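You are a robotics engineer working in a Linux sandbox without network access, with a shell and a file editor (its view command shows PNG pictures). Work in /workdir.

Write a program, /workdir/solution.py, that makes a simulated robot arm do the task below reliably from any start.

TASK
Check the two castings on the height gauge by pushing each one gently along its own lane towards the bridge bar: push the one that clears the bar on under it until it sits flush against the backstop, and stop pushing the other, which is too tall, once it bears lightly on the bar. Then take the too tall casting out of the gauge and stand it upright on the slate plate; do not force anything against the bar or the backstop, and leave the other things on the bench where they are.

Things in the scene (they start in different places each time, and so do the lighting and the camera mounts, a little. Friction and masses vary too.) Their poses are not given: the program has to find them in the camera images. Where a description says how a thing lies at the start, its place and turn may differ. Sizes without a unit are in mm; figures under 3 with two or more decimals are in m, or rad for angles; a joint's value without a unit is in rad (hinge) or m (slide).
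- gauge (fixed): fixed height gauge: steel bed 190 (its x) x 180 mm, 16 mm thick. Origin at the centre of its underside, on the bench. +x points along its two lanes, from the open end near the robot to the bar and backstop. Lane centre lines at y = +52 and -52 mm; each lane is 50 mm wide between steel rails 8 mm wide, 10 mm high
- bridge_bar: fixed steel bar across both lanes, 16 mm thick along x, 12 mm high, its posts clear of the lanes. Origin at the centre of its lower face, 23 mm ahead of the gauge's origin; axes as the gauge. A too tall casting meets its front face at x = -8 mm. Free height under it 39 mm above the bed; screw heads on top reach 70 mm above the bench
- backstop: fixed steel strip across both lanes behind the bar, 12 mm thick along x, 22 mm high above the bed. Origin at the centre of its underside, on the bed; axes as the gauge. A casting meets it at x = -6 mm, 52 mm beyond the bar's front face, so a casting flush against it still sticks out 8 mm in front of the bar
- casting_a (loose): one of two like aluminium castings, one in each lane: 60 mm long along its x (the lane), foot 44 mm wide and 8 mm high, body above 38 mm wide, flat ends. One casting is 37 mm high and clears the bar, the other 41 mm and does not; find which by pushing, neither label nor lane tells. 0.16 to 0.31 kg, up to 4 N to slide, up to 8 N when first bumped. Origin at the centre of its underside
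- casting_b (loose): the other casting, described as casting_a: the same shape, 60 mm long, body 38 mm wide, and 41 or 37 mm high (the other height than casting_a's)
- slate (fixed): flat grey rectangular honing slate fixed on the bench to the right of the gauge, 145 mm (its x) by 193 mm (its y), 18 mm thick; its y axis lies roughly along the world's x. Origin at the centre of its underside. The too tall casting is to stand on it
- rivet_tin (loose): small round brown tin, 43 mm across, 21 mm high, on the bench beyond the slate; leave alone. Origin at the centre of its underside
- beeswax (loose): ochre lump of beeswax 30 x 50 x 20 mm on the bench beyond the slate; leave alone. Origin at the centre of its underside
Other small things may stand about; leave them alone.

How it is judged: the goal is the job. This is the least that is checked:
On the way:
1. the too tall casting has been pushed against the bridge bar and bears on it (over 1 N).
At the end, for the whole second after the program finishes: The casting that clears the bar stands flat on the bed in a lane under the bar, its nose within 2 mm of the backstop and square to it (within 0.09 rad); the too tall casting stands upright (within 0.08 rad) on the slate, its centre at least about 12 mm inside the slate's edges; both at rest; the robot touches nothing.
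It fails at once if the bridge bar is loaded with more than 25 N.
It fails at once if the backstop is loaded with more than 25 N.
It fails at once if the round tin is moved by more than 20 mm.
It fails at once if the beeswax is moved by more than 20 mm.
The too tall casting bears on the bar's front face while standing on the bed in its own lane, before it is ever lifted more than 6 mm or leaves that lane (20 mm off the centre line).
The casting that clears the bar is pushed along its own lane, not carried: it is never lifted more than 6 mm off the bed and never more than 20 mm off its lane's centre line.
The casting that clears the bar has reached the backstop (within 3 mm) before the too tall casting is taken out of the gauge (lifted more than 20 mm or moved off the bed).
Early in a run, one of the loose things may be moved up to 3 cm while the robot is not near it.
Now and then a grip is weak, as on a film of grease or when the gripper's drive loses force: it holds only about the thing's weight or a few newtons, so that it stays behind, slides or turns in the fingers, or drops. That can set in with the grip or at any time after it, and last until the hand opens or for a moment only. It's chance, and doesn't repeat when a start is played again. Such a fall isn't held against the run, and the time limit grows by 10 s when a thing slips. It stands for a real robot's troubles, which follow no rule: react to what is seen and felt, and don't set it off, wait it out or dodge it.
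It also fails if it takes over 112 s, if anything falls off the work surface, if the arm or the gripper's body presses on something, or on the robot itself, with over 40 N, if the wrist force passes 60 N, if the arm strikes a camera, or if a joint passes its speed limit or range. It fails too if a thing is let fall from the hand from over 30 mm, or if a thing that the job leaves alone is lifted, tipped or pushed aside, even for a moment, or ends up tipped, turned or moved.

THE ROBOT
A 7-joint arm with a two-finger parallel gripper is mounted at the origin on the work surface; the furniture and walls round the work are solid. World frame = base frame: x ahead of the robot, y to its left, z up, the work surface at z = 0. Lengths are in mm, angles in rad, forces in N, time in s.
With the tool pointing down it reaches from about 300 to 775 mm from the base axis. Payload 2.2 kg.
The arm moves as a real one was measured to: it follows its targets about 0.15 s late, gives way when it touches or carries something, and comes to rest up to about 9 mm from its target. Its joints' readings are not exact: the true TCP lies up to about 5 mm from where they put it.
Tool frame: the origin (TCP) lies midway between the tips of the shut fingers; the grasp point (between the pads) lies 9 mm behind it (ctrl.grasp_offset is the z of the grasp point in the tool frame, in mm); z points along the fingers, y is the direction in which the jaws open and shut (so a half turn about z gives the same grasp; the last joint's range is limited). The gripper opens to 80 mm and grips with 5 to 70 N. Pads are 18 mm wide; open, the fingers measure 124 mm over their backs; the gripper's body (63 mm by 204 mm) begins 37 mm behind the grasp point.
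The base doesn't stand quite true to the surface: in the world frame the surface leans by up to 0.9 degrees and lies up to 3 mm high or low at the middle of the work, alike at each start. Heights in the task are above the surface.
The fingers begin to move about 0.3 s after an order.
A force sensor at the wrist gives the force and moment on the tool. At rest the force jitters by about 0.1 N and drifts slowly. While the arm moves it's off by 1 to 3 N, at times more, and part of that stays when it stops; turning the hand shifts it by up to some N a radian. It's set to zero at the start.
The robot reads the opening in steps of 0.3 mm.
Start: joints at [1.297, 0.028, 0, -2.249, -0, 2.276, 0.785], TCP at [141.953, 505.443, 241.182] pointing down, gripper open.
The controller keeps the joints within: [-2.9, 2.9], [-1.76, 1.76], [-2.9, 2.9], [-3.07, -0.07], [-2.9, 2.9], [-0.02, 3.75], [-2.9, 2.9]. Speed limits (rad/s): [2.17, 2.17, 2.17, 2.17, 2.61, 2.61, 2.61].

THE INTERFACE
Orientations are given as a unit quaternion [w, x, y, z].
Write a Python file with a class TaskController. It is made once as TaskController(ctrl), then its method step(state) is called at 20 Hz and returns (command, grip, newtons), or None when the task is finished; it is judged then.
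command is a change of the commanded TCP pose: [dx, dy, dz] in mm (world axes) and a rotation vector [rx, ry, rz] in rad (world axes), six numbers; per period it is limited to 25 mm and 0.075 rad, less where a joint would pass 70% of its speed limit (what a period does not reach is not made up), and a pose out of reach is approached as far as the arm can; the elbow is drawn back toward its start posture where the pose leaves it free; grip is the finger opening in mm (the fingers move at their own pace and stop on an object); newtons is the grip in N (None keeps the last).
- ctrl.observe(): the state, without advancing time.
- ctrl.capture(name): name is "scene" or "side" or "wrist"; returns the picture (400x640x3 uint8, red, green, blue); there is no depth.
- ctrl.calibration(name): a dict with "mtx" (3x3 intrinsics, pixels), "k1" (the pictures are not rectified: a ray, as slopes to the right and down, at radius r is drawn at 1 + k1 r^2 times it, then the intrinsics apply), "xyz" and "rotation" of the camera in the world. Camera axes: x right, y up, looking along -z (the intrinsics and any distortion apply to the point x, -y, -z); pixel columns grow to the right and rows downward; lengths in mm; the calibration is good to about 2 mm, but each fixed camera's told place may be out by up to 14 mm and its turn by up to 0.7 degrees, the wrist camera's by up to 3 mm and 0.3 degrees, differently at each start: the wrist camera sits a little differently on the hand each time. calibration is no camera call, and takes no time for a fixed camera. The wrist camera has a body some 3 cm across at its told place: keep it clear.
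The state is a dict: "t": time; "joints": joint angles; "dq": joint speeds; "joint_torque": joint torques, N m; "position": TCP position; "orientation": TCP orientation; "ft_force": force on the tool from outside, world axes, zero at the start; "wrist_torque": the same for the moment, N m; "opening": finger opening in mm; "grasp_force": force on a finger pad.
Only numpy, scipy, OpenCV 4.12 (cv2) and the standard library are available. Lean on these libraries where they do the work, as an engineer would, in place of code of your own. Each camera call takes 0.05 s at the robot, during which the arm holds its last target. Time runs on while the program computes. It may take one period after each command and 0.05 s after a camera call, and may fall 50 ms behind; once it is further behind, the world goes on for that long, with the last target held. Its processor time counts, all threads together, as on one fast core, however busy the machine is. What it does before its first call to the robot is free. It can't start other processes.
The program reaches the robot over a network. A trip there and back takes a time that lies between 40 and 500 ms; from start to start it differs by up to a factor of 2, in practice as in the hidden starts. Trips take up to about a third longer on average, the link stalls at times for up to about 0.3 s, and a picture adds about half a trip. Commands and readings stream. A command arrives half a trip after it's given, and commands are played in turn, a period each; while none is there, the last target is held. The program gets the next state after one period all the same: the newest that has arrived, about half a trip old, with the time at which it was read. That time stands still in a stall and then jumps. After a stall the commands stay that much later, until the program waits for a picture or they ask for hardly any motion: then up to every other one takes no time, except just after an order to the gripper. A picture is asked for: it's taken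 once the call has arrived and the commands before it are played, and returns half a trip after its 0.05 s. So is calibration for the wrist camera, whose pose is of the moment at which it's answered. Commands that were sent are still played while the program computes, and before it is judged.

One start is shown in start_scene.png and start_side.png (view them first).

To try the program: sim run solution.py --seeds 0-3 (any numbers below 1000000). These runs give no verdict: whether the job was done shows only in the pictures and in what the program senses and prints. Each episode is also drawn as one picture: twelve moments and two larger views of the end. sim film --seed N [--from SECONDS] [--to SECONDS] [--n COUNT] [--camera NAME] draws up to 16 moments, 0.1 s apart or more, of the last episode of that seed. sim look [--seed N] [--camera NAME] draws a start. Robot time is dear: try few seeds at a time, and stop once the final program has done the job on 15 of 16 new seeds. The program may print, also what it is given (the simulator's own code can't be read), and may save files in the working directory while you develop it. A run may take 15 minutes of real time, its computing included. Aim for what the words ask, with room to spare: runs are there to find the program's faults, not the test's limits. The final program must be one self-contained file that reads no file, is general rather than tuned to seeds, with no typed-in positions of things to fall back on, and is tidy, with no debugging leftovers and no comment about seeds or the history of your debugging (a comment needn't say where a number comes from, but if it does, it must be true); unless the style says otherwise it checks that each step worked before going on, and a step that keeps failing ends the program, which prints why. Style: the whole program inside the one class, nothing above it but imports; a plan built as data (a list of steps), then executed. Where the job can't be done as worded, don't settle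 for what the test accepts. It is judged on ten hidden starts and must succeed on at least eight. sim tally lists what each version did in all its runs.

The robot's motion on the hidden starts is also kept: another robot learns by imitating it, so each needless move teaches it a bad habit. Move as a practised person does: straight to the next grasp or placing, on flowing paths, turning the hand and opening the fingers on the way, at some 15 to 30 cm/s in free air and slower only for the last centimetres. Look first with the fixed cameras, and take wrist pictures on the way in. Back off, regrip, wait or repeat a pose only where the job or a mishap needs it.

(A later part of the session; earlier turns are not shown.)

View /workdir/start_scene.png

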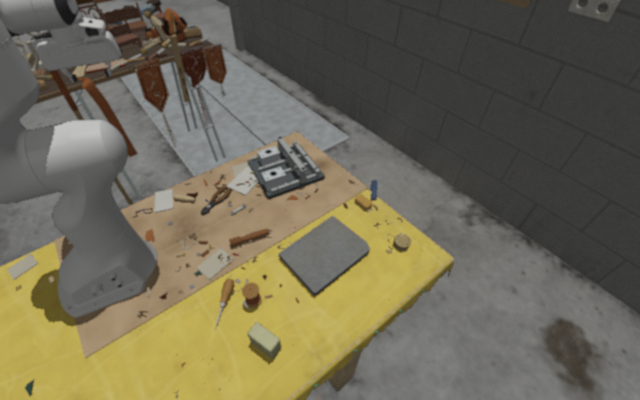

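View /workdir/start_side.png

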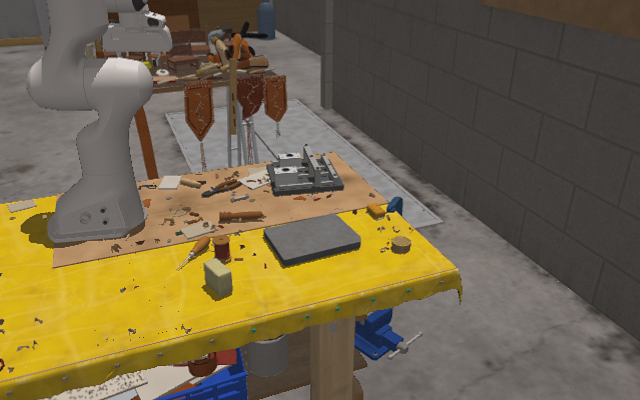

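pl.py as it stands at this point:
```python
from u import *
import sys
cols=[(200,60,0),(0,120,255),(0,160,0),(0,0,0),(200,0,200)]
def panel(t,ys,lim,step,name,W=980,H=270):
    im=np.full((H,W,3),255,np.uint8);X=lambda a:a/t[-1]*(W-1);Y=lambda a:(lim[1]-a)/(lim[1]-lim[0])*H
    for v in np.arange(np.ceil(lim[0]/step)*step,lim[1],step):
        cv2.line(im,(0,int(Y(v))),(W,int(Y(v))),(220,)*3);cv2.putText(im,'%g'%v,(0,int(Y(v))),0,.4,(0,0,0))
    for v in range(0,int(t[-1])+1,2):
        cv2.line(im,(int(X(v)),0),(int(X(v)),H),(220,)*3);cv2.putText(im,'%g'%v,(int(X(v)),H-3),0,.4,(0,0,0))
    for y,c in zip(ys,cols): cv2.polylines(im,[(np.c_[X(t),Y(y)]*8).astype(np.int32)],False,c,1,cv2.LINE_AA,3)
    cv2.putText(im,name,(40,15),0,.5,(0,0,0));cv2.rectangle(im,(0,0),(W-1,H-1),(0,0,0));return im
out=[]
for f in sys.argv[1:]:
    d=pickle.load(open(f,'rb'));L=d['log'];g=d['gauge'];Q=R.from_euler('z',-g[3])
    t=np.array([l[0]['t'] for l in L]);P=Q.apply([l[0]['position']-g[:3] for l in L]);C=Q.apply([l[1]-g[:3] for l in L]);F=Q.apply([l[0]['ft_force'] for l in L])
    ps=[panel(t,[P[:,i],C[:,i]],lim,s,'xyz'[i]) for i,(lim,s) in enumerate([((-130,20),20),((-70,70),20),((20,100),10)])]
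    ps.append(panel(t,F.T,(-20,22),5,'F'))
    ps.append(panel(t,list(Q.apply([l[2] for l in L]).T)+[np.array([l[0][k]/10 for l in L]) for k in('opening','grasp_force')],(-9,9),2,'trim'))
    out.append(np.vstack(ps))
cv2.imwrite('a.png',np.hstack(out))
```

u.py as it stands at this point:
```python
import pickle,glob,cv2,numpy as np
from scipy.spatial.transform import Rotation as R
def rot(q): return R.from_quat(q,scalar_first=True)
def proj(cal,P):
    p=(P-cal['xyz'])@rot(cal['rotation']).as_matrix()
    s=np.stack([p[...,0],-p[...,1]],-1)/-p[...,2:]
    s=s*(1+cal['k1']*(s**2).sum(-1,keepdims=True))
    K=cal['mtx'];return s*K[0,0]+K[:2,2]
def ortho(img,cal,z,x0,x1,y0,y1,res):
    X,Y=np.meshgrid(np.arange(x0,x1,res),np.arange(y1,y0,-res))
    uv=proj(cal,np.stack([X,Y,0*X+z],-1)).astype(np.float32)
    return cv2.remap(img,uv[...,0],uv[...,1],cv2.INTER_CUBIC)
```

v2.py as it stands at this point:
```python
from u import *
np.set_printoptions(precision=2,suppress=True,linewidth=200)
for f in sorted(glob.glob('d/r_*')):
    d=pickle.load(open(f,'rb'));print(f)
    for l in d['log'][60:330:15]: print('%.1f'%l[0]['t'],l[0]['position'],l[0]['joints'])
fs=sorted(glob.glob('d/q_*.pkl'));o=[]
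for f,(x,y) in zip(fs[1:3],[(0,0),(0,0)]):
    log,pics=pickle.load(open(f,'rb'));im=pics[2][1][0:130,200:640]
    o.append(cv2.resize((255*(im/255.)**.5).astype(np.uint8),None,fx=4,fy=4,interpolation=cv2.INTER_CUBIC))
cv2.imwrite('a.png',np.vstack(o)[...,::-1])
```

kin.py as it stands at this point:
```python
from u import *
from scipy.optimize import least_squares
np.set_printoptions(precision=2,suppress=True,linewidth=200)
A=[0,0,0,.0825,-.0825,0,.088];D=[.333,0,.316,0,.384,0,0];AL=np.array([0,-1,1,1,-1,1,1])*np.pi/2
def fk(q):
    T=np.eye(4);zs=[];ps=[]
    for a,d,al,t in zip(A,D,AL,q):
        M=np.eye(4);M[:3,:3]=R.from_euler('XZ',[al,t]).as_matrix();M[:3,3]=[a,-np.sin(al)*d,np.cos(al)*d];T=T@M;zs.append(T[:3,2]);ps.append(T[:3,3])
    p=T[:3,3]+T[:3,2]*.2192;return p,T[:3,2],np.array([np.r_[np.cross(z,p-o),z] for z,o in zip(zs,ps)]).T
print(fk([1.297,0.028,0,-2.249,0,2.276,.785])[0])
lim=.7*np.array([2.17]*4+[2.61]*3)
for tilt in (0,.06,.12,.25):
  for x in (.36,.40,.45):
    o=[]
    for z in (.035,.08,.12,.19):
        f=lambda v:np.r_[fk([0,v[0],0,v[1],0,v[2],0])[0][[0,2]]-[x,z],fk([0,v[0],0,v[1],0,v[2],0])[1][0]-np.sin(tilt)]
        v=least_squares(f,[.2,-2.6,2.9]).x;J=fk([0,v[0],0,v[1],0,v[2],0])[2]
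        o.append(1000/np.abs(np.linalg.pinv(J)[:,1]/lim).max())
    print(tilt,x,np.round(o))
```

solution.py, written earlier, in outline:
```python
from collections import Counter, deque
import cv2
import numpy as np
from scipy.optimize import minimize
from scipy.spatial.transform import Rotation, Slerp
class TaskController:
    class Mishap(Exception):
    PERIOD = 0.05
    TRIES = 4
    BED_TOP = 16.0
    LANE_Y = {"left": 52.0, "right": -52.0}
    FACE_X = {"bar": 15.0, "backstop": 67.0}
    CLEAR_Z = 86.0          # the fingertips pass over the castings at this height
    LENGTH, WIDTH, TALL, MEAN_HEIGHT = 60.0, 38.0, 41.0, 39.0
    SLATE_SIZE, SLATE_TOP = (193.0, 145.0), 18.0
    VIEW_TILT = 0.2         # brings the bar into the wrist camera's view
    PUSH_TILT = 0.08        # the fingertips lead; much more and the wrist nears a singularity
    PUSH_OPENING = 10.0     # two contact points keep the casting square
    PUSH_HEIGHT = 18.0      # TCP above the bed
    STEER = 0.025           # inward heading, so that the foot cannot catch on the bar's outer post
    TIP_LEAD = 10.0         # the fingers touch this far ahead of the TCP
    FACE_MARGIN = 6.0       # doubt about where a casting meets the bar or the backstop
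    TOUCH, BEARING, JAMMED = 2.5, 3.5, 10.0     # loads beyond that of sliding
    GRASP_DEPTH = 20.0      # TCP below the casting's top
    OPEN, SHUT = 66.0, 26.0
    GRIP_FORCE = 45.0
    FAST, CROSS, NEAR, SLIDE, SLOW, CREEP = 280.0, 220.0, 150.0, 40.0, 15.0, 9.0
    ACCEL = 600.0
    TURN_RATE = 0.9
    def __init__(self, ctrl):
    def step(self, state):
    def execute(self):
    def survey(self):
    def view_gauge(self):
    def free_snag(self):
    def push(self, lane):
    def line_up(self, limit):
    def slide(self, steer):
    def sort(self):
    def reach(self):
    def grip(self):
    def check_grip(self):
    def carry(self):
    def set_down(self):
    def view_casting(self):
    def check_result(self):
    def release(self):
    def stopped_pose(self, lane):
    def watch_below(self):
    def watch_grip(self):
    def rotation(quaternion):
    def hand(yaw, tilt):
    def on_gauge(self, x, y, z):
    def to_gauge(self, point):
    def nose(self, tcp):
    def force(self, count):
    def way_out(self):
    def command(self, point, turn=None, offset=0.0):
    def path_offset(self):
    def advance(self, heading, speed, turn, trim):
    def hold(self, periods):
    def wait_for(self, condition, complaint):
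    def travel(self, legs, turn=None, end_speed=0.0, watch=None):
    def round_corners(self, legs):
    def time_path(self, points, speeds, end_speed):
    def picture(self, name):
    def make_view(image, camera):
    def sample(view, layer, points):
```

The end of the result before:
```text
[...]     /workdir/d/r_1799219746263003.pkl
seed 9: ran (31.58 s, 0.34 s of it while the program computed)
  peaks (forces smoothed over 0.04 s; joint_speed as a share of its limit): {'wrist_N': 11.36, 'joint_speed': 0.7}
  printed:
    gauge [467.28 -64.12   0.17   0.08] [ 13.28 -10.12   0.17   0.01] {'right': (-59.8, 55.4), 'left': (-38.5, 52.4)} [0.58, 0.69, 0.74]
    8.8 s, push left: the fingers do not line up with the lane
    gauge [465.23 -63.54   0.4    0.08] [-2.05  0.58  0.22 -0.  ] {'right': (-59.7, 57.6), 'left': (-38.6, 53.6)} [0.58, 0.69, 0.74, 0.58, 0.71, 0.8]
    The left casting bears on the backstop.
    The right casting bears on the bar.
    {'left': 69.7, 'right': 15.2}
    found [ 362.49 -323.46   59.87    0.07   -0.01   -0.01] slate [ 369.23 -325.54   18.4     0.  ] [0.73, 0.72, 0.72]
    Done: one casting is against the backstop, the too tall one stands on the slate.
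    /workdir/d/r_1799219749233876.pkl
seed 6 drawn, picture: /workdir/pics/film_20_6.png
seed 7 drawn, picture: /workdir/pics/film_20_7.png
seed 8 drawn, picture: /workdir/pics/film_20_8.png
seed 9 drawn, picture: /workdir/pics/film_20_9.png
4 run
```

```bash
cd /workdir; python3 pl.py d/r_1799219749218917.pkl d/r_1799219749233876.pkl; cat > v2.py <<'E'
from u import *
np.set_printoptions(precision=2,suppress=True,linewidth=200)
d=pickle.load(open('d/r_1799219749233876.pkl','rb'))
for l in d['log'][0:130:3]: print('%.1f'%l[0]['t'],l[1],l[0]['position'],l[0]['joints'],l[0]['dq'],l[0]['ft_force'])
E
python3 v2.py
```

View /workdir/a.png

```text
0.0 [143.21 501.33 240.49] [141.73 504.75 240.79] [ 1.3   0.03  0.   -2.25 -0.    2.28  0.79] [-0. -0.  0. -0.  0.  0.  0.] [0. 0. 0.]
0.6 [147.64 491.08 239.58] [141.75 504.72 240.77] [ 1.3   0.03  0.   -2.25 -0.    2.28  0.79] [-0.  0.  0.  0. -0.  0. -0.] [-0.08 -0.   -0.13]
0.7 [156.17 471.34 237.83] [141.74 504.7  240.74] [ 1.3   0.03  0.   -2.25 -0.    2.28  0.79] [ 0.  0.  0. -0.  0.  0. -0.] [-0.27  0.08  0.06]
0.9 [170.82 437.44 234.83] [145.4  498.98 236.51] [ 1.29  0.03 -0.01 -2.26  0.    2.28  0.79] [-0.04 -0.03 -0.06 -0.11 -0.    0.    0.  ] [ 0.02  0.33 -0.49]
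1.1 [187.31 399.29 231.44] [151.17 489.11 233.69] [ 1.29  0.01 -0.02 -2.28 -0.    2.28  0.8 ] [-0.07 -0.17 -0.07 -0.25 -0.    0.    0.16] [-1.66  0.99 -0.05]
1.2 [203.82 361.08 228.06] [162.19 467.29 230.9 ] [ 1.27 -0.03 -0.03 -2.34 -0.    2.29  0.82] [-0.18 -0.4  -0.15 -0.55 -0.07  0.14  0.21] [-1.06  1.48  0.38]
1.4 [220.34 322.87 224.67] [182.13 428.6  227.36] [ 1.23 -0.1  -0.06 -2.44 -0.02  2.32  0.86] [-0.29 -0.55 -0.17 -0.71 -0.16  0.21  0.31] [ 1.45 -0.05 -0.88]
1.5 [236.85 284.66 221.28] [199.33 388.23 224.55] [ 1.18 -0.19 -0.08 -2.55 -0.05  2.35  0.92] [-0.35 -0.58 -0.13 -0.69 -0.21  0.22  0.43] [ 1.62 -0.39 -0.62]
1.7 [253.36 246.46 217.9 ] [214.5  348.95 221.49] [ 1.12 -0.27 -0.1  -2.65 -0.08  2.38  0.99] [-0.44 -0.54 -0.1  -0.62 -0.23  0.21  0.47] [-1.55 -2.29 -0.01]
1.8 [269.88 208.25 214.51] [230.19 310.16 217.99] [ 1.05 -0.35 -0.11 -2.74 -0.12  2.41  1.06] [-0.54 -0.49 -0.09 -0.54 -0.24  0.18  0.43] [-0.33 -3.02  0.86]
2.0 [286.39 170.04 211.12] [246.24 271.55 214.61] [ 0.97 -0.42 -0.13 -2.81 -0.15  2.44  1.12] [-0.61 -0.44 -0.11 -0.47 -0.25  0.15  0.37] [ 0.37 -1.97 -0.37]
2.1 [302.9  131.83 207.74] [262.23 232.93 211.53] [ 0.87 -0.48 -0.15 -2.88 -0.19  2.46  1.17] [-0.64 -0.37 -0.15 -0.38 -0.27  0.15  0.28] [-0.04 -0.3  -0.82]
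2.3 [319.41  93.63 204.35] [278.16 194.28 208.71] [ 0.77 -0.53 -0.17 -2.93 -0.24  2.48  1.2 ] [-0.67 -0.28 -0.21 -0.29 -0.28  0.15  0.16] [-1.23 -1.46  0.65]
2.4 [335.9   55.47 200.97] [293.14 157.76 206.25] [ 0.68 -0.56 -0.21 -2.96 -0.28  2.5   1.21] [-0.67 -0.17 -0.27 -0.2  -0.29  0.18  0.01] [-0.17 -0.76  0.98]
2.5 [350.55  21.57 197.96] [307.2  123.48 204.09] [ 0.59 -0.58 -0.25 -2.98 -0.32  2.53  1.21] [-0.63 -0.04 -0.33 -0.1  -0.31  0.2   0.  ] [-1.7  -2.1   0.49]
2.7 [359.08   1.84 196.21] [323.83  81.41 202.59] [ 0.49 -0.58 -0.31 -2.99 -0.36  2.56  1.19] [-0.53  0.   -0.42 -0.   -0.26  0.18 -0.27] [-1.73 -1.84  0.64]
2.9 [363.52  -8.42 195.3 ] [336.03  44.62 201.81] [ 0.42 -0.57 -0.38 -2.99 -0.4   2.59  1.13] [-0.38  0.1  -0.49  0.05 -0.17  0.21 -0.5 ] [-3.11 -1.91  0.96]
3.0 [364.99 -11.84 195.  ] [347.37  13.58 200.16] [ 0.38 -0.55 -0.45 -2.97 -0.41  2.62  1.06] [-0.12  0.21 -0.38  0.15 -0.04  0.13 -0.42] [-2.52 -3.32 -0.16]
3.2 [365.02 -11.94 193.6 ] [354.52  -0.17 197.87] [ 0.38 -0.52 -0.49 -2.95 -0.42  2.63  1.01] [-0.    0.18 -0.15  0.1  -0.    0.07 -0.18] [-2.71 -2.18 -0.79]
3.7 [365.19 -12.67 183.79] [360.01  -8.66 194.88] [ 0.38 -0.49 -0.51 -2.93 -0.42  2.64  0.99] [ 0. -0.  0.  0.  0. -0. -0.] [-2.64 -1.93 -0.16]
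3.9 [365.6  -14.39 160.67] [360.03  -8.67 194.87] [ 0.38 -0.49 -0.51 -2.93 -0.42  2.64  0.99] [ 0.    0.01 -0.   -0.   -0.    0.01  0.  ] [-2.46 -2.25 -0.02]
4.0 [366.16 -16.75 129.08] [359.96  -9.39 192.38] [ 0.38 -0.48 -0.51 -2.93 -0.42  2.65  0.99] [ 0.    0.16 -0.05 -0.01 -0.    0.12 -0.03] [-2.48 -1.67  0.39]
4.2 [366.71 -18.96  97.6 ] [358.52 -12.29 178.69] [ 0.38 -0.43 -0.53 -2.94 -0.42  2.69  0.98] [ 0.07  0.49 -0.19 -0.06 -0.    0.45 -0.07] [-2.14 -2.26  1.59]
4.3 [367.2  -19.86  71.04] [356.06 -14.04 153.7 ] [ 0.41 -0.34 -0.57 -2.94 -0.41  2.78  0.96] [ 0.33  0.81 -0.34 -0.02  0.28  0.68 -0.24] [-3.07 -2.09  0.78]
4.5 [367.73 -19.88  49.21] [353.6  -13.57 119.7 ] [ 0.49 -0.19 -0.63 -2.94 -0.28  2.89  0.87] [ 0.77  0.93 -0.47  0.05  1.36  0.67 -0.95] [-1.74 -0.37 -0.63]
4.6 [369.44 -19.74  35.56] [356.23 -14.78  95.54] [ 0.61 -0.07 -0.68 -2.92 -0.03  2.96  0.7 ] [ 0.62  0.69 -0.1   0.2   1.8   0.29 -1.23] [-2.64 -1.9  -0.78]
4.7 [373.89 -19.39  34.17] [361.22 -15.77  85.01] [ 0.66  0.   -0.68 -2.9   0.19  2.98  0.54] [ 0.22  0.47  0.21  0.2   1.71  0.1  -1.24] [-2.06 -2.84 -0.85]
4.9 [376.13 -19.21  34.17] [364.56 -14.34  74.42] [ 0.65  0.07 -0.59 -2.86  0.47  3.    0.34] [-0.36  0.4   0.77  0.19  1.47  0.12 -1.07] [-1.93 -1.53  0.25]
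5.1 [378.38 -19.03  34.17] [367.25 -13.05  64.51] [ 0.59  0.13 -0.49 -2.84  0.6   3.01  0.25] [-0.31  0.25  0.37  0.16  0.18  0.04 -0.14] [-2.61 -1.65 -0.78]
5.2 [380.62 -18.85  34.17] [371.85 -14.64  61.51] [ 0.55  0.15 -0.46 -2.82  0.6   3.02  0.24] [-0.18  0.05  0.15  0.07 -0.   -0.    0.  ] [-2.23 -2.06 -0.21]
5.3 [382.11 -18.73  34.17] [374.55 -15.17  62.03] [ 0.53  0.15 -0.44 -2.81  0.6   3.02  0.24] [-0.13  0.    0.12  0.03 -0.   -0.   -0.  ] [-2.37 -1.88 -0.33]
5.5 [382.11 -18.73  34.17] [376.71 -14.74  62.56] [ 0.51  0.15 -0.42 -2.81  0.6   3.02  0.24] [-0.13  0.    0.12  0.03 -0.04  0.    0.  ] [-2.8  -1.8   0.03]
5.7 [382.11 -18.73  34.17] [378.77 -14.72  63.07] [ 0.49  0.15 -0.4  -2.8   0.59  3.02  0.24] [-0.15 -0.    0.12  0.02 -0.08  0.   -0.  ] [-2.78 -2.04 -0.04]
5.8 [382.11 -18.73  34.17] [379.26 -15.3   62.77] [ 0.46  0.15 -0.38 -2.8   0.58  3.02  0.24] [-0.2   0.01  0.17  0.   -0.04 -0.   -0.  ] [-2.36 -2.02 -0.27]
6.0 [382.11 -18.73  34.17] [378.7  -16.04  61.6 ] [ 0.43  0.15 -0.35 -2.8   0.58  3.02  0.24] [-0.21  0.02  0.18  0.01 -0.03  0.01  0.  ] [-2.57 -1.9   0.01]
6.1 [382.11 -18.73  34.17] [378.68 -17.    60.34] [ 0.4   0.15 -0.32 -2.8   0.57  3.02  0.24] [-0.2   0.02  0.18  0.01 -0.03  0.03 -0.  ] [-2.55 -2.04 -0.04]
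6.2 [382.11 -18.73  34.17] [378.72 -17.76  59.17] [ 0.37  0.16 -0.3  -2.8   0.57  3.02  0.24] [-0.19  0.03  0.18  0.01 -0.03  0.03  0.  ] [-2.52 -1.81 -0.42]
6.4 [382.11 -18.73  34.17] [378.74 -18.5   57.85] [ 0.34  0.16 -0.27 -2.8   0.57  3.03  0.24] [-0.19  0.03  0.17  0.01 -0.03  0.03  0.  ] [-2.56 -1.83 -0.55]
6.6 [382.11 -18.73  34.17] [378.74 -19.03  56.65] [ 0.31  0.17 -0.25 -2.8   0.56  3.03  0.24] [-0.17  0.02  0.16  0.   -0.04  0.03  0.  ] [-2.27 -1.6  -0.36]
6.7 [382.11 -18.73  34.17] [378.77 -19.41  55.6 ] [ 0.29  0.17 -0.23 -2.8   0.56  3.04  0.24] [-0.17  0.03  0.15  0.   -0.04  0.03  0.01] [-2.45 -1.97 -0.28]
6.9 [382.11 -18.73  34.17] [378.74 -19.62  54.26] [ 0.26  0.17 -0.2  -2.8   0.55  3.04  0.25] [-0.16  0.02  0.15  0.   -0.05  0.03  0.03] [-2.48 -1.95 -0.13]
7.0 [382.11 -18.73  34.17] [378.72 -19.62  53.04] [ 0.24  0.18 -0.18 -2.8   0.54  3.05  0.25] [-0.15  0.03  0.14 -0.   -0.05  0.03  0.04] [-2.81 -1.97 -0.03]
7.2 [382.11 -18.73  34.17] [378.72 -19.59  51.89] [ 0.22  0.18 -0.16 -2.8   0.53  3.05  0.26] [-0.14  0.03  0.13  0.   -0.05  0.03  0.04] [-2.42 -2.38 -0.46]
7.3 [382.11 -18.73  34.17] [378.67 -19.55  50.59] [ 0.2   0.18 -0.14 -2.8   0.52  3.06  0.26] [-0.13  0.03  0.12  0.   -0.06  0.03  0.04] [-2.72 -2.25 -0.23]
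```

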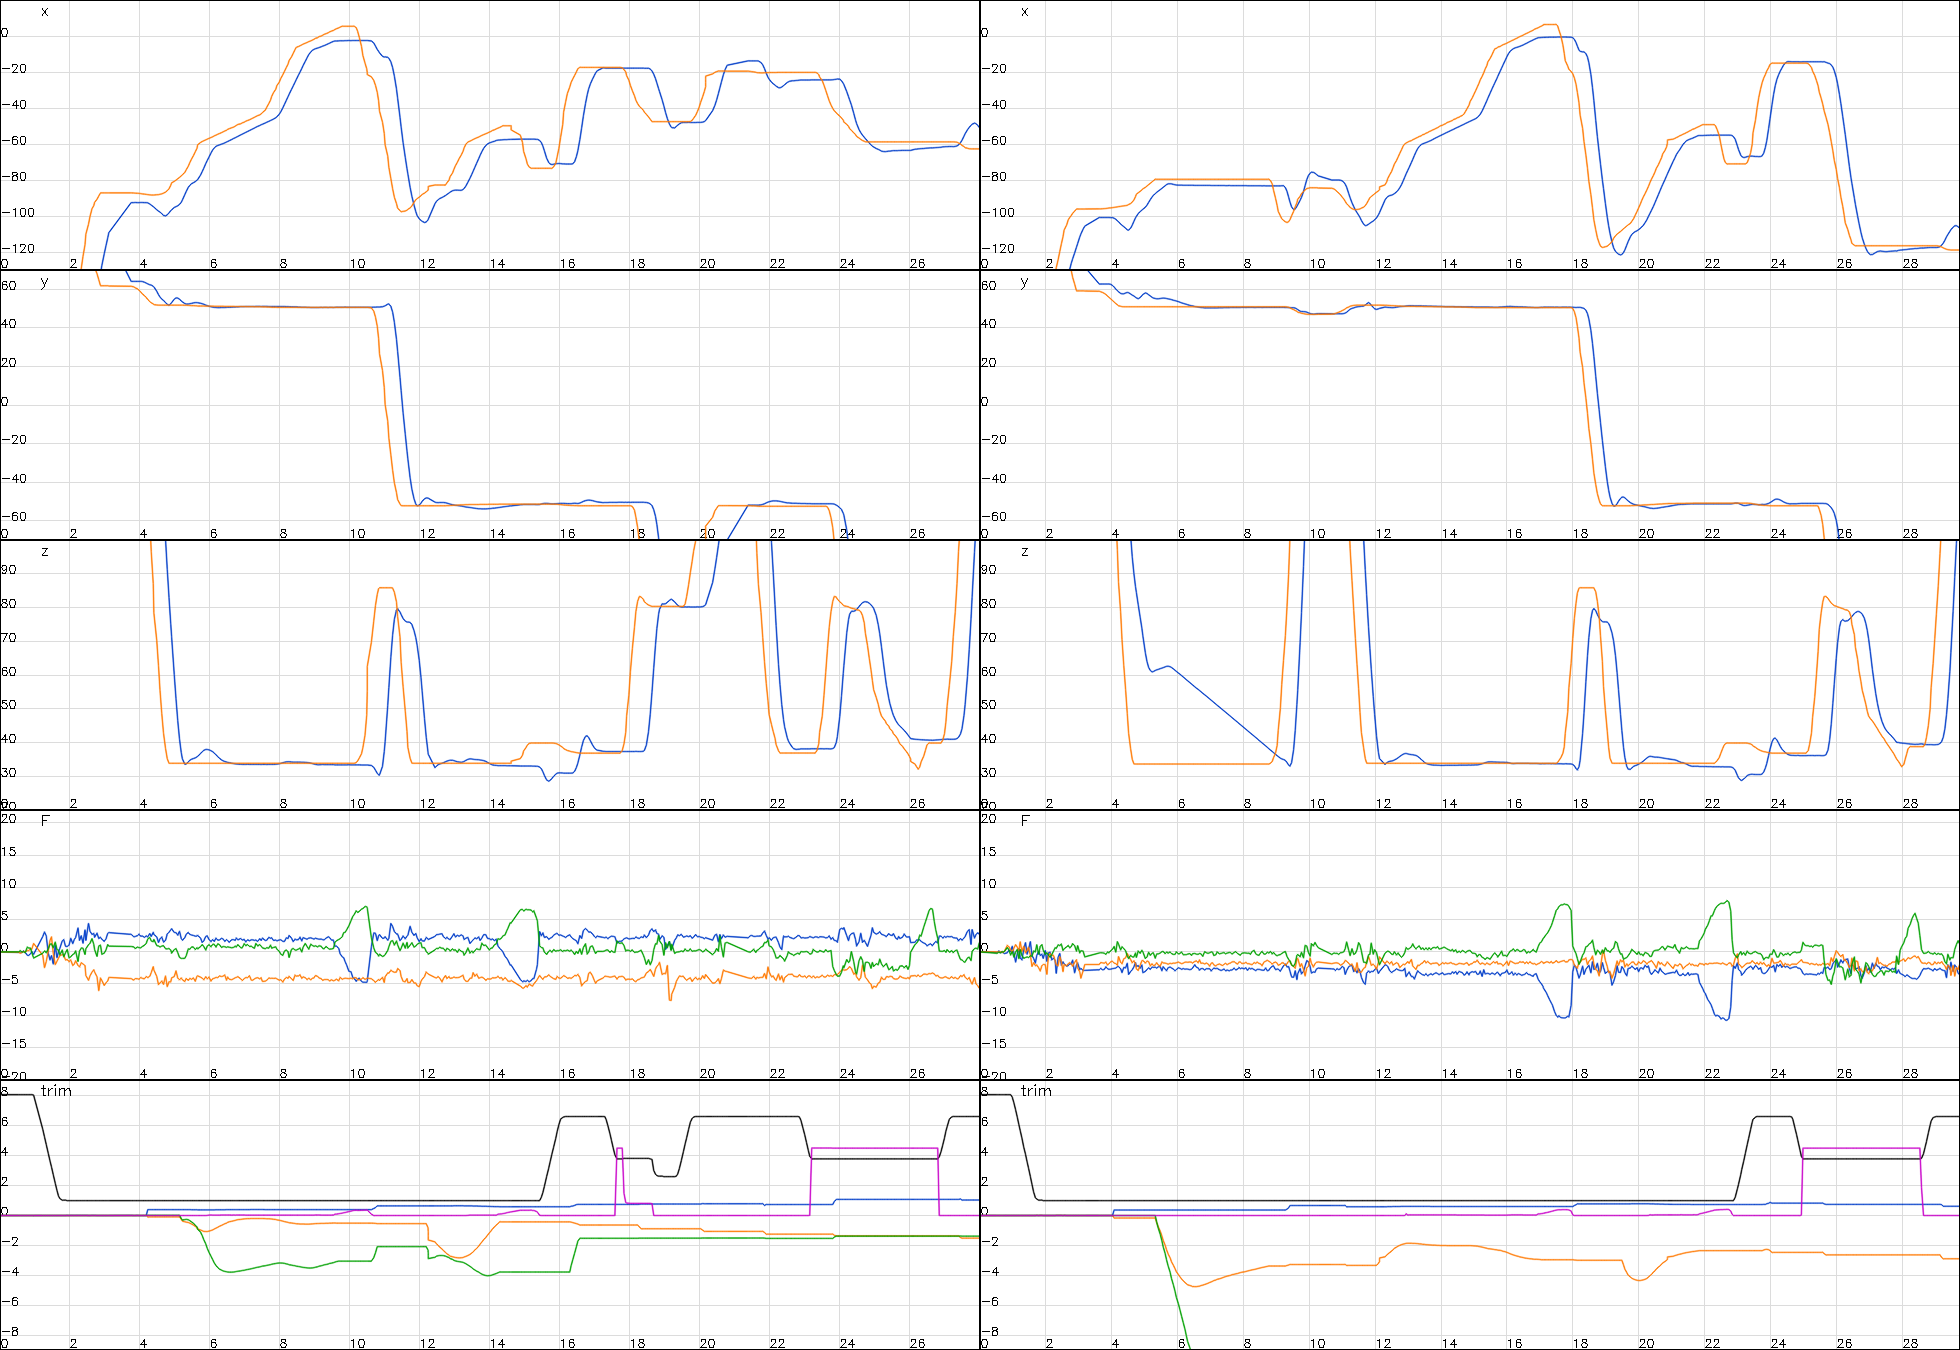

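```bash
cd /workdir; cat > kin2.py <<'E'
import io,contextlib
with contextlib.redirect_stdout(io.StringIO()): from kin import *
from solution import TaskController as TC
q0=np.array([1.297,0.028,0,-2.249,0,2.276,.785])
def sim(g,cx,vt,pt,vx,vz,cross,near,arc=0,verbose=False):
    c=TC(None);c.gauge=np.array(g,float);c.ref=fk(q0)[0]*1000;c.ref_turn=TC.hand(1.297,0);c.state={'position':c.ref};c.path_offset=lambda:0.
    def gen():
        v=c.on_gauge(vx,48,vz)
        legs=[(v,280)]
        if arc: m=(c.ref+v)/2;m[:2]*=1+arc/np.hypot(*m[:2]);legs=[(m,280)]+legs
        yield from c.travel(legs,c.hand(g[3],vt));yield from c.hold(5)
        t=cx-40
        yield from c.travel([(c.on_gauge(t-18,52,86),cross),(c.on_gauge(t-17,52,34),near),(c.on_gauge(t-11,52,34),40)],c.hand(g[3]-.025,pt),15)
    q=q0.copy();peak=0
    for i,(m,_,_) in enumerate(gen()):
        s=q.copy()
        for k in range(2):
            J=fk(q)[2];P=J.T@np.linalg.inv(J@J.T+1e-5*np.eye(6))
            q=q+P@np.r_[m[:3]/1000,m[3:]]/2+(np.eye(7)-P@J)@(q0-q)*.01
        r=np.abs((q-s)/.05/lim).max();peak=max(peak,r)
        if verbose and i%4==0: print(c.ref,q,r)
    return peak
sim((467,-64,0,.08),-38,.2,.08,-95,195,220,150,verbose=True)
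G=[((467,-64,0,.08),-38),((460,-64,0,-.15),-58),((460,-64,0,.15),-58),((460,25,0,.15),-58),((460,25,0,-.15),-58),((500,-40,0,0),-45)]
for p in [(.2,.08,-86,195,220,150),(.08,.08,-66,195,220,150),(.08,.08,-66,195,150,150),(.04,.04,-60,195,220,150),(0,0,-55,195,220,150),(.2,0,-86,195,220,150),(0,0,-55,195,150,150)]:
    print(p,np.array([sim(*g,*p) for g in G]))
E
python3 kin2.py
```

```text
[143.38 501.79 240.55] [ 1.29  0.02 -0.   -2.26 -0.    2.28  0.78] 0.14102755303078002
[149.3  487.97 239.35] [ 1.29 -0.01 -0.01 -2.31 -0.01  2.3   0.81] 0.15819365020425427
[165.41 450.36 236.09] [ 1.26 -0.1  -0.03 -2.42 -0.02  2.34  0.86] 0.43878017309804906
[187.01 399.91 231.72] [ 1.21 -0.21 -0.07 -2.56 -0.06  2.39  0.93] 0.4547348024823314
[208.83 348.98 227.31] [ 1.13 -0.32 -0.09 -2.69 -0.1   2.43  1.02] 0.4049941626621143
[230.64 298.05 222.89] [ 1.03 -0.43 -0.11 -2.81 -0.15  2.46  1.11] 0.35599154139317374
[252.46 247.12 218.48] [ 0.91 -0.52 -0.14 -2.9  -0.2   2.49  1.18] 0.42016939746447657
[274.27 196.18 214.06] [ 0.78 -0.59 -0.17 -2.97 -0.26  2.51  1.22] 0.4606765775459026
[296.09 145.25 209.65] [ 0.63 -0.63 -0.21 -3.01 -0.31  2.54  1.22] 0.46675561411964583
[317.9   94.32 205.23] [ 0.5  -0.62 -0.28 -3.03 -0.36  2.58  1.18] 0.4181305914964876
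[339.67  43.49 200.83] [ 0.4  -0.58 -0.37 -3.01 -0.4   2.63  1.09] 0.315989950033911
[357.71   1.37 197.18] [ 0.35 -0.52 -0.46 -2.97 -0.41  2.66  0.98] 0.2721372265375864
[365.51 -16.84 195.6 ] [ 0.33 -0.49 -0.5  -2.94 -0.41  2.67  0.92] 0.11941715445373857
[368.47 -23.75 195.  ] [ 0.33 -0.47 -0.51 -2.93 -0.41  2.68  0.9 ] 0.014924468914298864
[368.45 -23.7  193.6 ] [ 0.32 -0.47 -0.51 -2.93 -0.4   2.68  0.89] 0.07023186081614614
[368.26 -23.12 177.43] [ 0.34 -0.4  -0.52 -2.94 -0.39  2.73  0.89] 0.3279064032800196
[367.8  -21.76 139.59] [ 0.38 -0.25 -0.55 -2.93 -0.34  2.86  0.87] 0.5978276671001177
[367.34 -20.31  97.42] [ 0.53 -0.06 -0.63 -2.92 -0.13  3.    0.74] 0.9776651160620484
[367.59 -19.8   63.25] [ 0.49  0.12 -0.42 -2.87  0.51  3.06  0.29] 1.370744828997312
[368.92 -19.7   38.51] [ 0.28  0.23 -0.16 -2.81  0.75  3.11  0.1 ] 0.5916650620351961
[374.13 -19.28  34.  ] [ 0.25  0.25 -0.13 -2.79  0.76  3.11  0.1 ] 0.08533093744220085
(0.2, 0.08, -86, 195, 220, 150) [2.11 1.5  4.54 2.18 0.62 1.16]
(0.08, 0.08, -66, 195, 220, 150) [1.85 1.55 3.77 2.01 0.67 0.99]
(0.08, 0.08, -66, 195, 150, 150) [1.61 1.5  3.58 1.93 0.65 0.83]
(0.04, 0.04, -60, 195, 220, 150) [1.33 1.3  2.22 1.45 0.74 0.82]
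(0, 0, -55, 195, 220, 150) [1.03 1.07 1.6  1.13 0.71 0.66]
(0.2, 0, -86, 195, 220, 150) [1.2  1.14 1.69 1.16 0.82 0.88]
(0, 0, -55, 195, 150, 150) [0.96 1.07 1.6  1.13 0.71 0.59]
```

```bash
cd /workdir; python3 - <<'E'
s=open('kin2.py').read()
s=s.replace("if arc: m=(c.ref+v)/2;m[:2]*=1+arc/np.hypot(*m[:2]);legs=[(m,280)]+legs","""if arc:
            a,b=[np.r_[np.hypot(*p[:2]),np.arctan2(p[1],p[0]),p[2]] for p in (c.ref,v)]
            legs=[]
            for u in np.linspace(0,1,13)[1:]:
                r,t,z=a+(b-a)*u; r+=(arc-1)*np.sin(np.pi*u); legs.append((np.array([r*np.cos(t),r*np.sin(t),z]),280))""")
s=s[:s.index("sim((467")]+'''
G=[((467,-64,0,.08),-38),((460,-64,0,-.15),-58),((460,-64,0,.15),-58),((460,25,0,.15),-58),((460,25,0,-.15),-58),((500,-40,0,0),-45)]
if __name__=='__main__':
  for p in [(.2,.08,-86,195,220,150,1),(.2,.08,-86,195,220,150,60),(0,0,-55,195,220,150,1),(0,0,-55,195,220,150,60),(0,0,-50,165,220,150,1),(0.04,0.04,-50,165,220,150,1),(0.1,0.0,-60,165,220,150,1),(0.1,0.0,-60,165,220,150,0),(0,0,-50,165,150,120,0)]:
    print(p,np.array([sim(*g,*p) for g in G]))
'''
open('kin2.py','w').write(s)
E
python3 kin2.py
```

```text
(0.2, 0.08, -86, 195, 220, 150, 1) [2.3  1.83 4.91 2.4  0.79 1.31]
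(0.2, 0.08, -86, 195, 220, 150, 60) [2.35 1.89 4.8  2.45 0.9  1.35]
(0, 0, -55, 195, 220, 150, 1) [1.06 1.13 1.63 1.16 0.75 0.68]
(0, 0, -55, 195, 220, 150, 60) [1.07 1.15 1.62 1.17 0.78 0.68]
(0, 0, -50, 165, 220, 150, 1) [1.02 1.13 1.6  1.16 0.76 0.67]
(0.04, 0.04, -50, 165, 220, 150, 1) [1.32 1.41 2.23 1.51 0.84 0.8 ]
(0.1, 0.0, -60, 165, 220, 150, 1) [1.14 1.28 1.71 1.24 0.88 0.74]
(0.1, 0.0, -60, 165, 220, 150, 0) [1.08 1.15 1.64 1.18 0.8  0.7 ]
(0, 0, -50, 165, 150, 120, 0) [0.79 0.85 1.25 0.89 0.57 0.49]
```

```bash
cd /workdir; cat > kin3.py <<'E'
from kin2 import *
G+=[((480,-50,0,.1),-55),((520,-50,0,.1),-55)]
for p in [(.2,0,-86,195,220,150),(.2,-.05,-86,195,220,150),(.2,-.1,-86,195,220,150),(.2,0,-86,195,180,90),(.1,0,-68,195,180,90),(.2,.04,-86,195,180,90)]:
    print(p,np.array([sim(*g,*p) for g in G]))
sim(*G[2],.2,0,-86,195,180,90,verbose=True)
E
python3 kin3.py
```

```text
(0.2, 0, -86, 195, 220, 150) [1.2  1.14 1.69 1.16 0.82 0.88 1.22 0.87]
(0.2, -0.05, -86, 195, 220, 150) [0.96 0.97 1.15 0.89 0.79 0.77 0.93 0.73]
(0.2, -0.1, -86, 195, 220, 150) [0.8  0.85 0.87 0.75 0.77 0.71 0.78 0.65]
(0.2, 0, -86, 195, 180, 90) [0.98 0.87 1.18 0.83 0.64 0.76 0.95 0.77]
(0.1, 0, -68, 195, 180, 90) [0.82 0.75 1.05 0.73 0.54 0.58 0.78 0.57]
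(0.2, 0.04, -86, 195, 180, 90) [1.25 0.97 1.86 1.08 0.6  0.85 1.24 0.89]
[143.38 501.74 240.55] [ 1.29  0.02 -0.   -2.26 -0.    2.28  0.78] 0.14312760957259402
[149.29 487.74 239.35] [ 1.29 -0.01 -0.01 -2.31 -0.01  2.3   0.81] 0.1605925651463908
[165.46 449.48 236.07] [ 1.26 -0.1  -0.04 -2.43 -0.02  2.34  0.85] 0.44623591016152797
[186.99 398.53 231.7 ] [ 1.21 -0.22 -0.07 -2.57 -0.05  2.39  0.91] 0.45970227195173397
[208.7  347.14 227.29] [ 1.13 -0.33 -0.09 -2.7  -0.1   2.43  0.99] 0.4097638311802188
[230.42 295.75 222.88] [ 1.03 -0.43 -0.12 -2.81 -0.15  2.46  1.07] 0.3546665288718048
[252.13 244.35 218.48] [ 0.91 -0.53 -0.15 -2.91 -0.2   2.49  1.13] 0.42044273924145187
[273.85 192.96 214.07] [ 0.78 -0.6  -0.18 -2.98 -0.25  2.51  1.16] 0.46257399001917193
[295.56 141.56 209.66] [ 0.63 -0.64 -0.23 -3.02 -0.31  2.54  1.14] 0.4680682825312851
[317.28  90.17 205.25] [ 0.5  -0.64 -0.3  -3.03 -0.36  2.58  1.09] 0.4146400217966383
[338.95  38.86 200.85] [ 0.4  -0.59 -0.39 -3.01 -0.4   2.63  1.  ] 0.3300502426705392
[357.01  -3.88 197.19] [ 0.35 -0.53 -0.49 -2.97 -0.41  2.66  0.88] 0.27688174311873115
[364.83 -22.39 195.6 ] [ 0.34 -0.49 -0.53 -2.94 -0.41  2.67  0.82] 0.12130661790284496
[367.79 -29.39 195.  ] [ 0.34 -0.48 -0.54 -2.93 -0.4   2.67  0.8 ] 0.014468586006912422
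[367.4  -29.4  193.57] [ 0.33 -0.47 -0.54 -2.93 -0.4   2.68  0.8 ] 0.053906087879072966
[362.78 -29.48 176.94] [ 0.34 -0.42 -0.55 -2.95 -0.39  2.72  0.8 ] 0.2640136275172601
[353.37 -29.64 143.04] [ 0.36 -0.31 -0.58 -2.97 -0.38  2.82  0.79] 0.4147878787374101
[343.76 -29.81 108.38] [ 0.42 -0.17 -0.62 -2.97 -0.31  2.91  0.75] 0.47198501595513426
[338.51 -29.88  78.67] [ 0.55 -0.03 -0.68 -2.96 -0.07  2.99  0.6 ] 0.9135743744594704
[338.06 -29.84  58.31] [ 0.56  0.08 -0.57 -2.92  0.31  3.    0.34] 0.8555919447920463
[338.85 -29.72  41.79] [ 0.45  0.17 -0.4  -2.88  0.52  3.02  0.2 ] 0.5292960230911317
[342.99 -29.09  34.  ] [ 0.38  0.21 -0.31 -2.86  0.59  3.04  0.15] 0.06611905918774727
```

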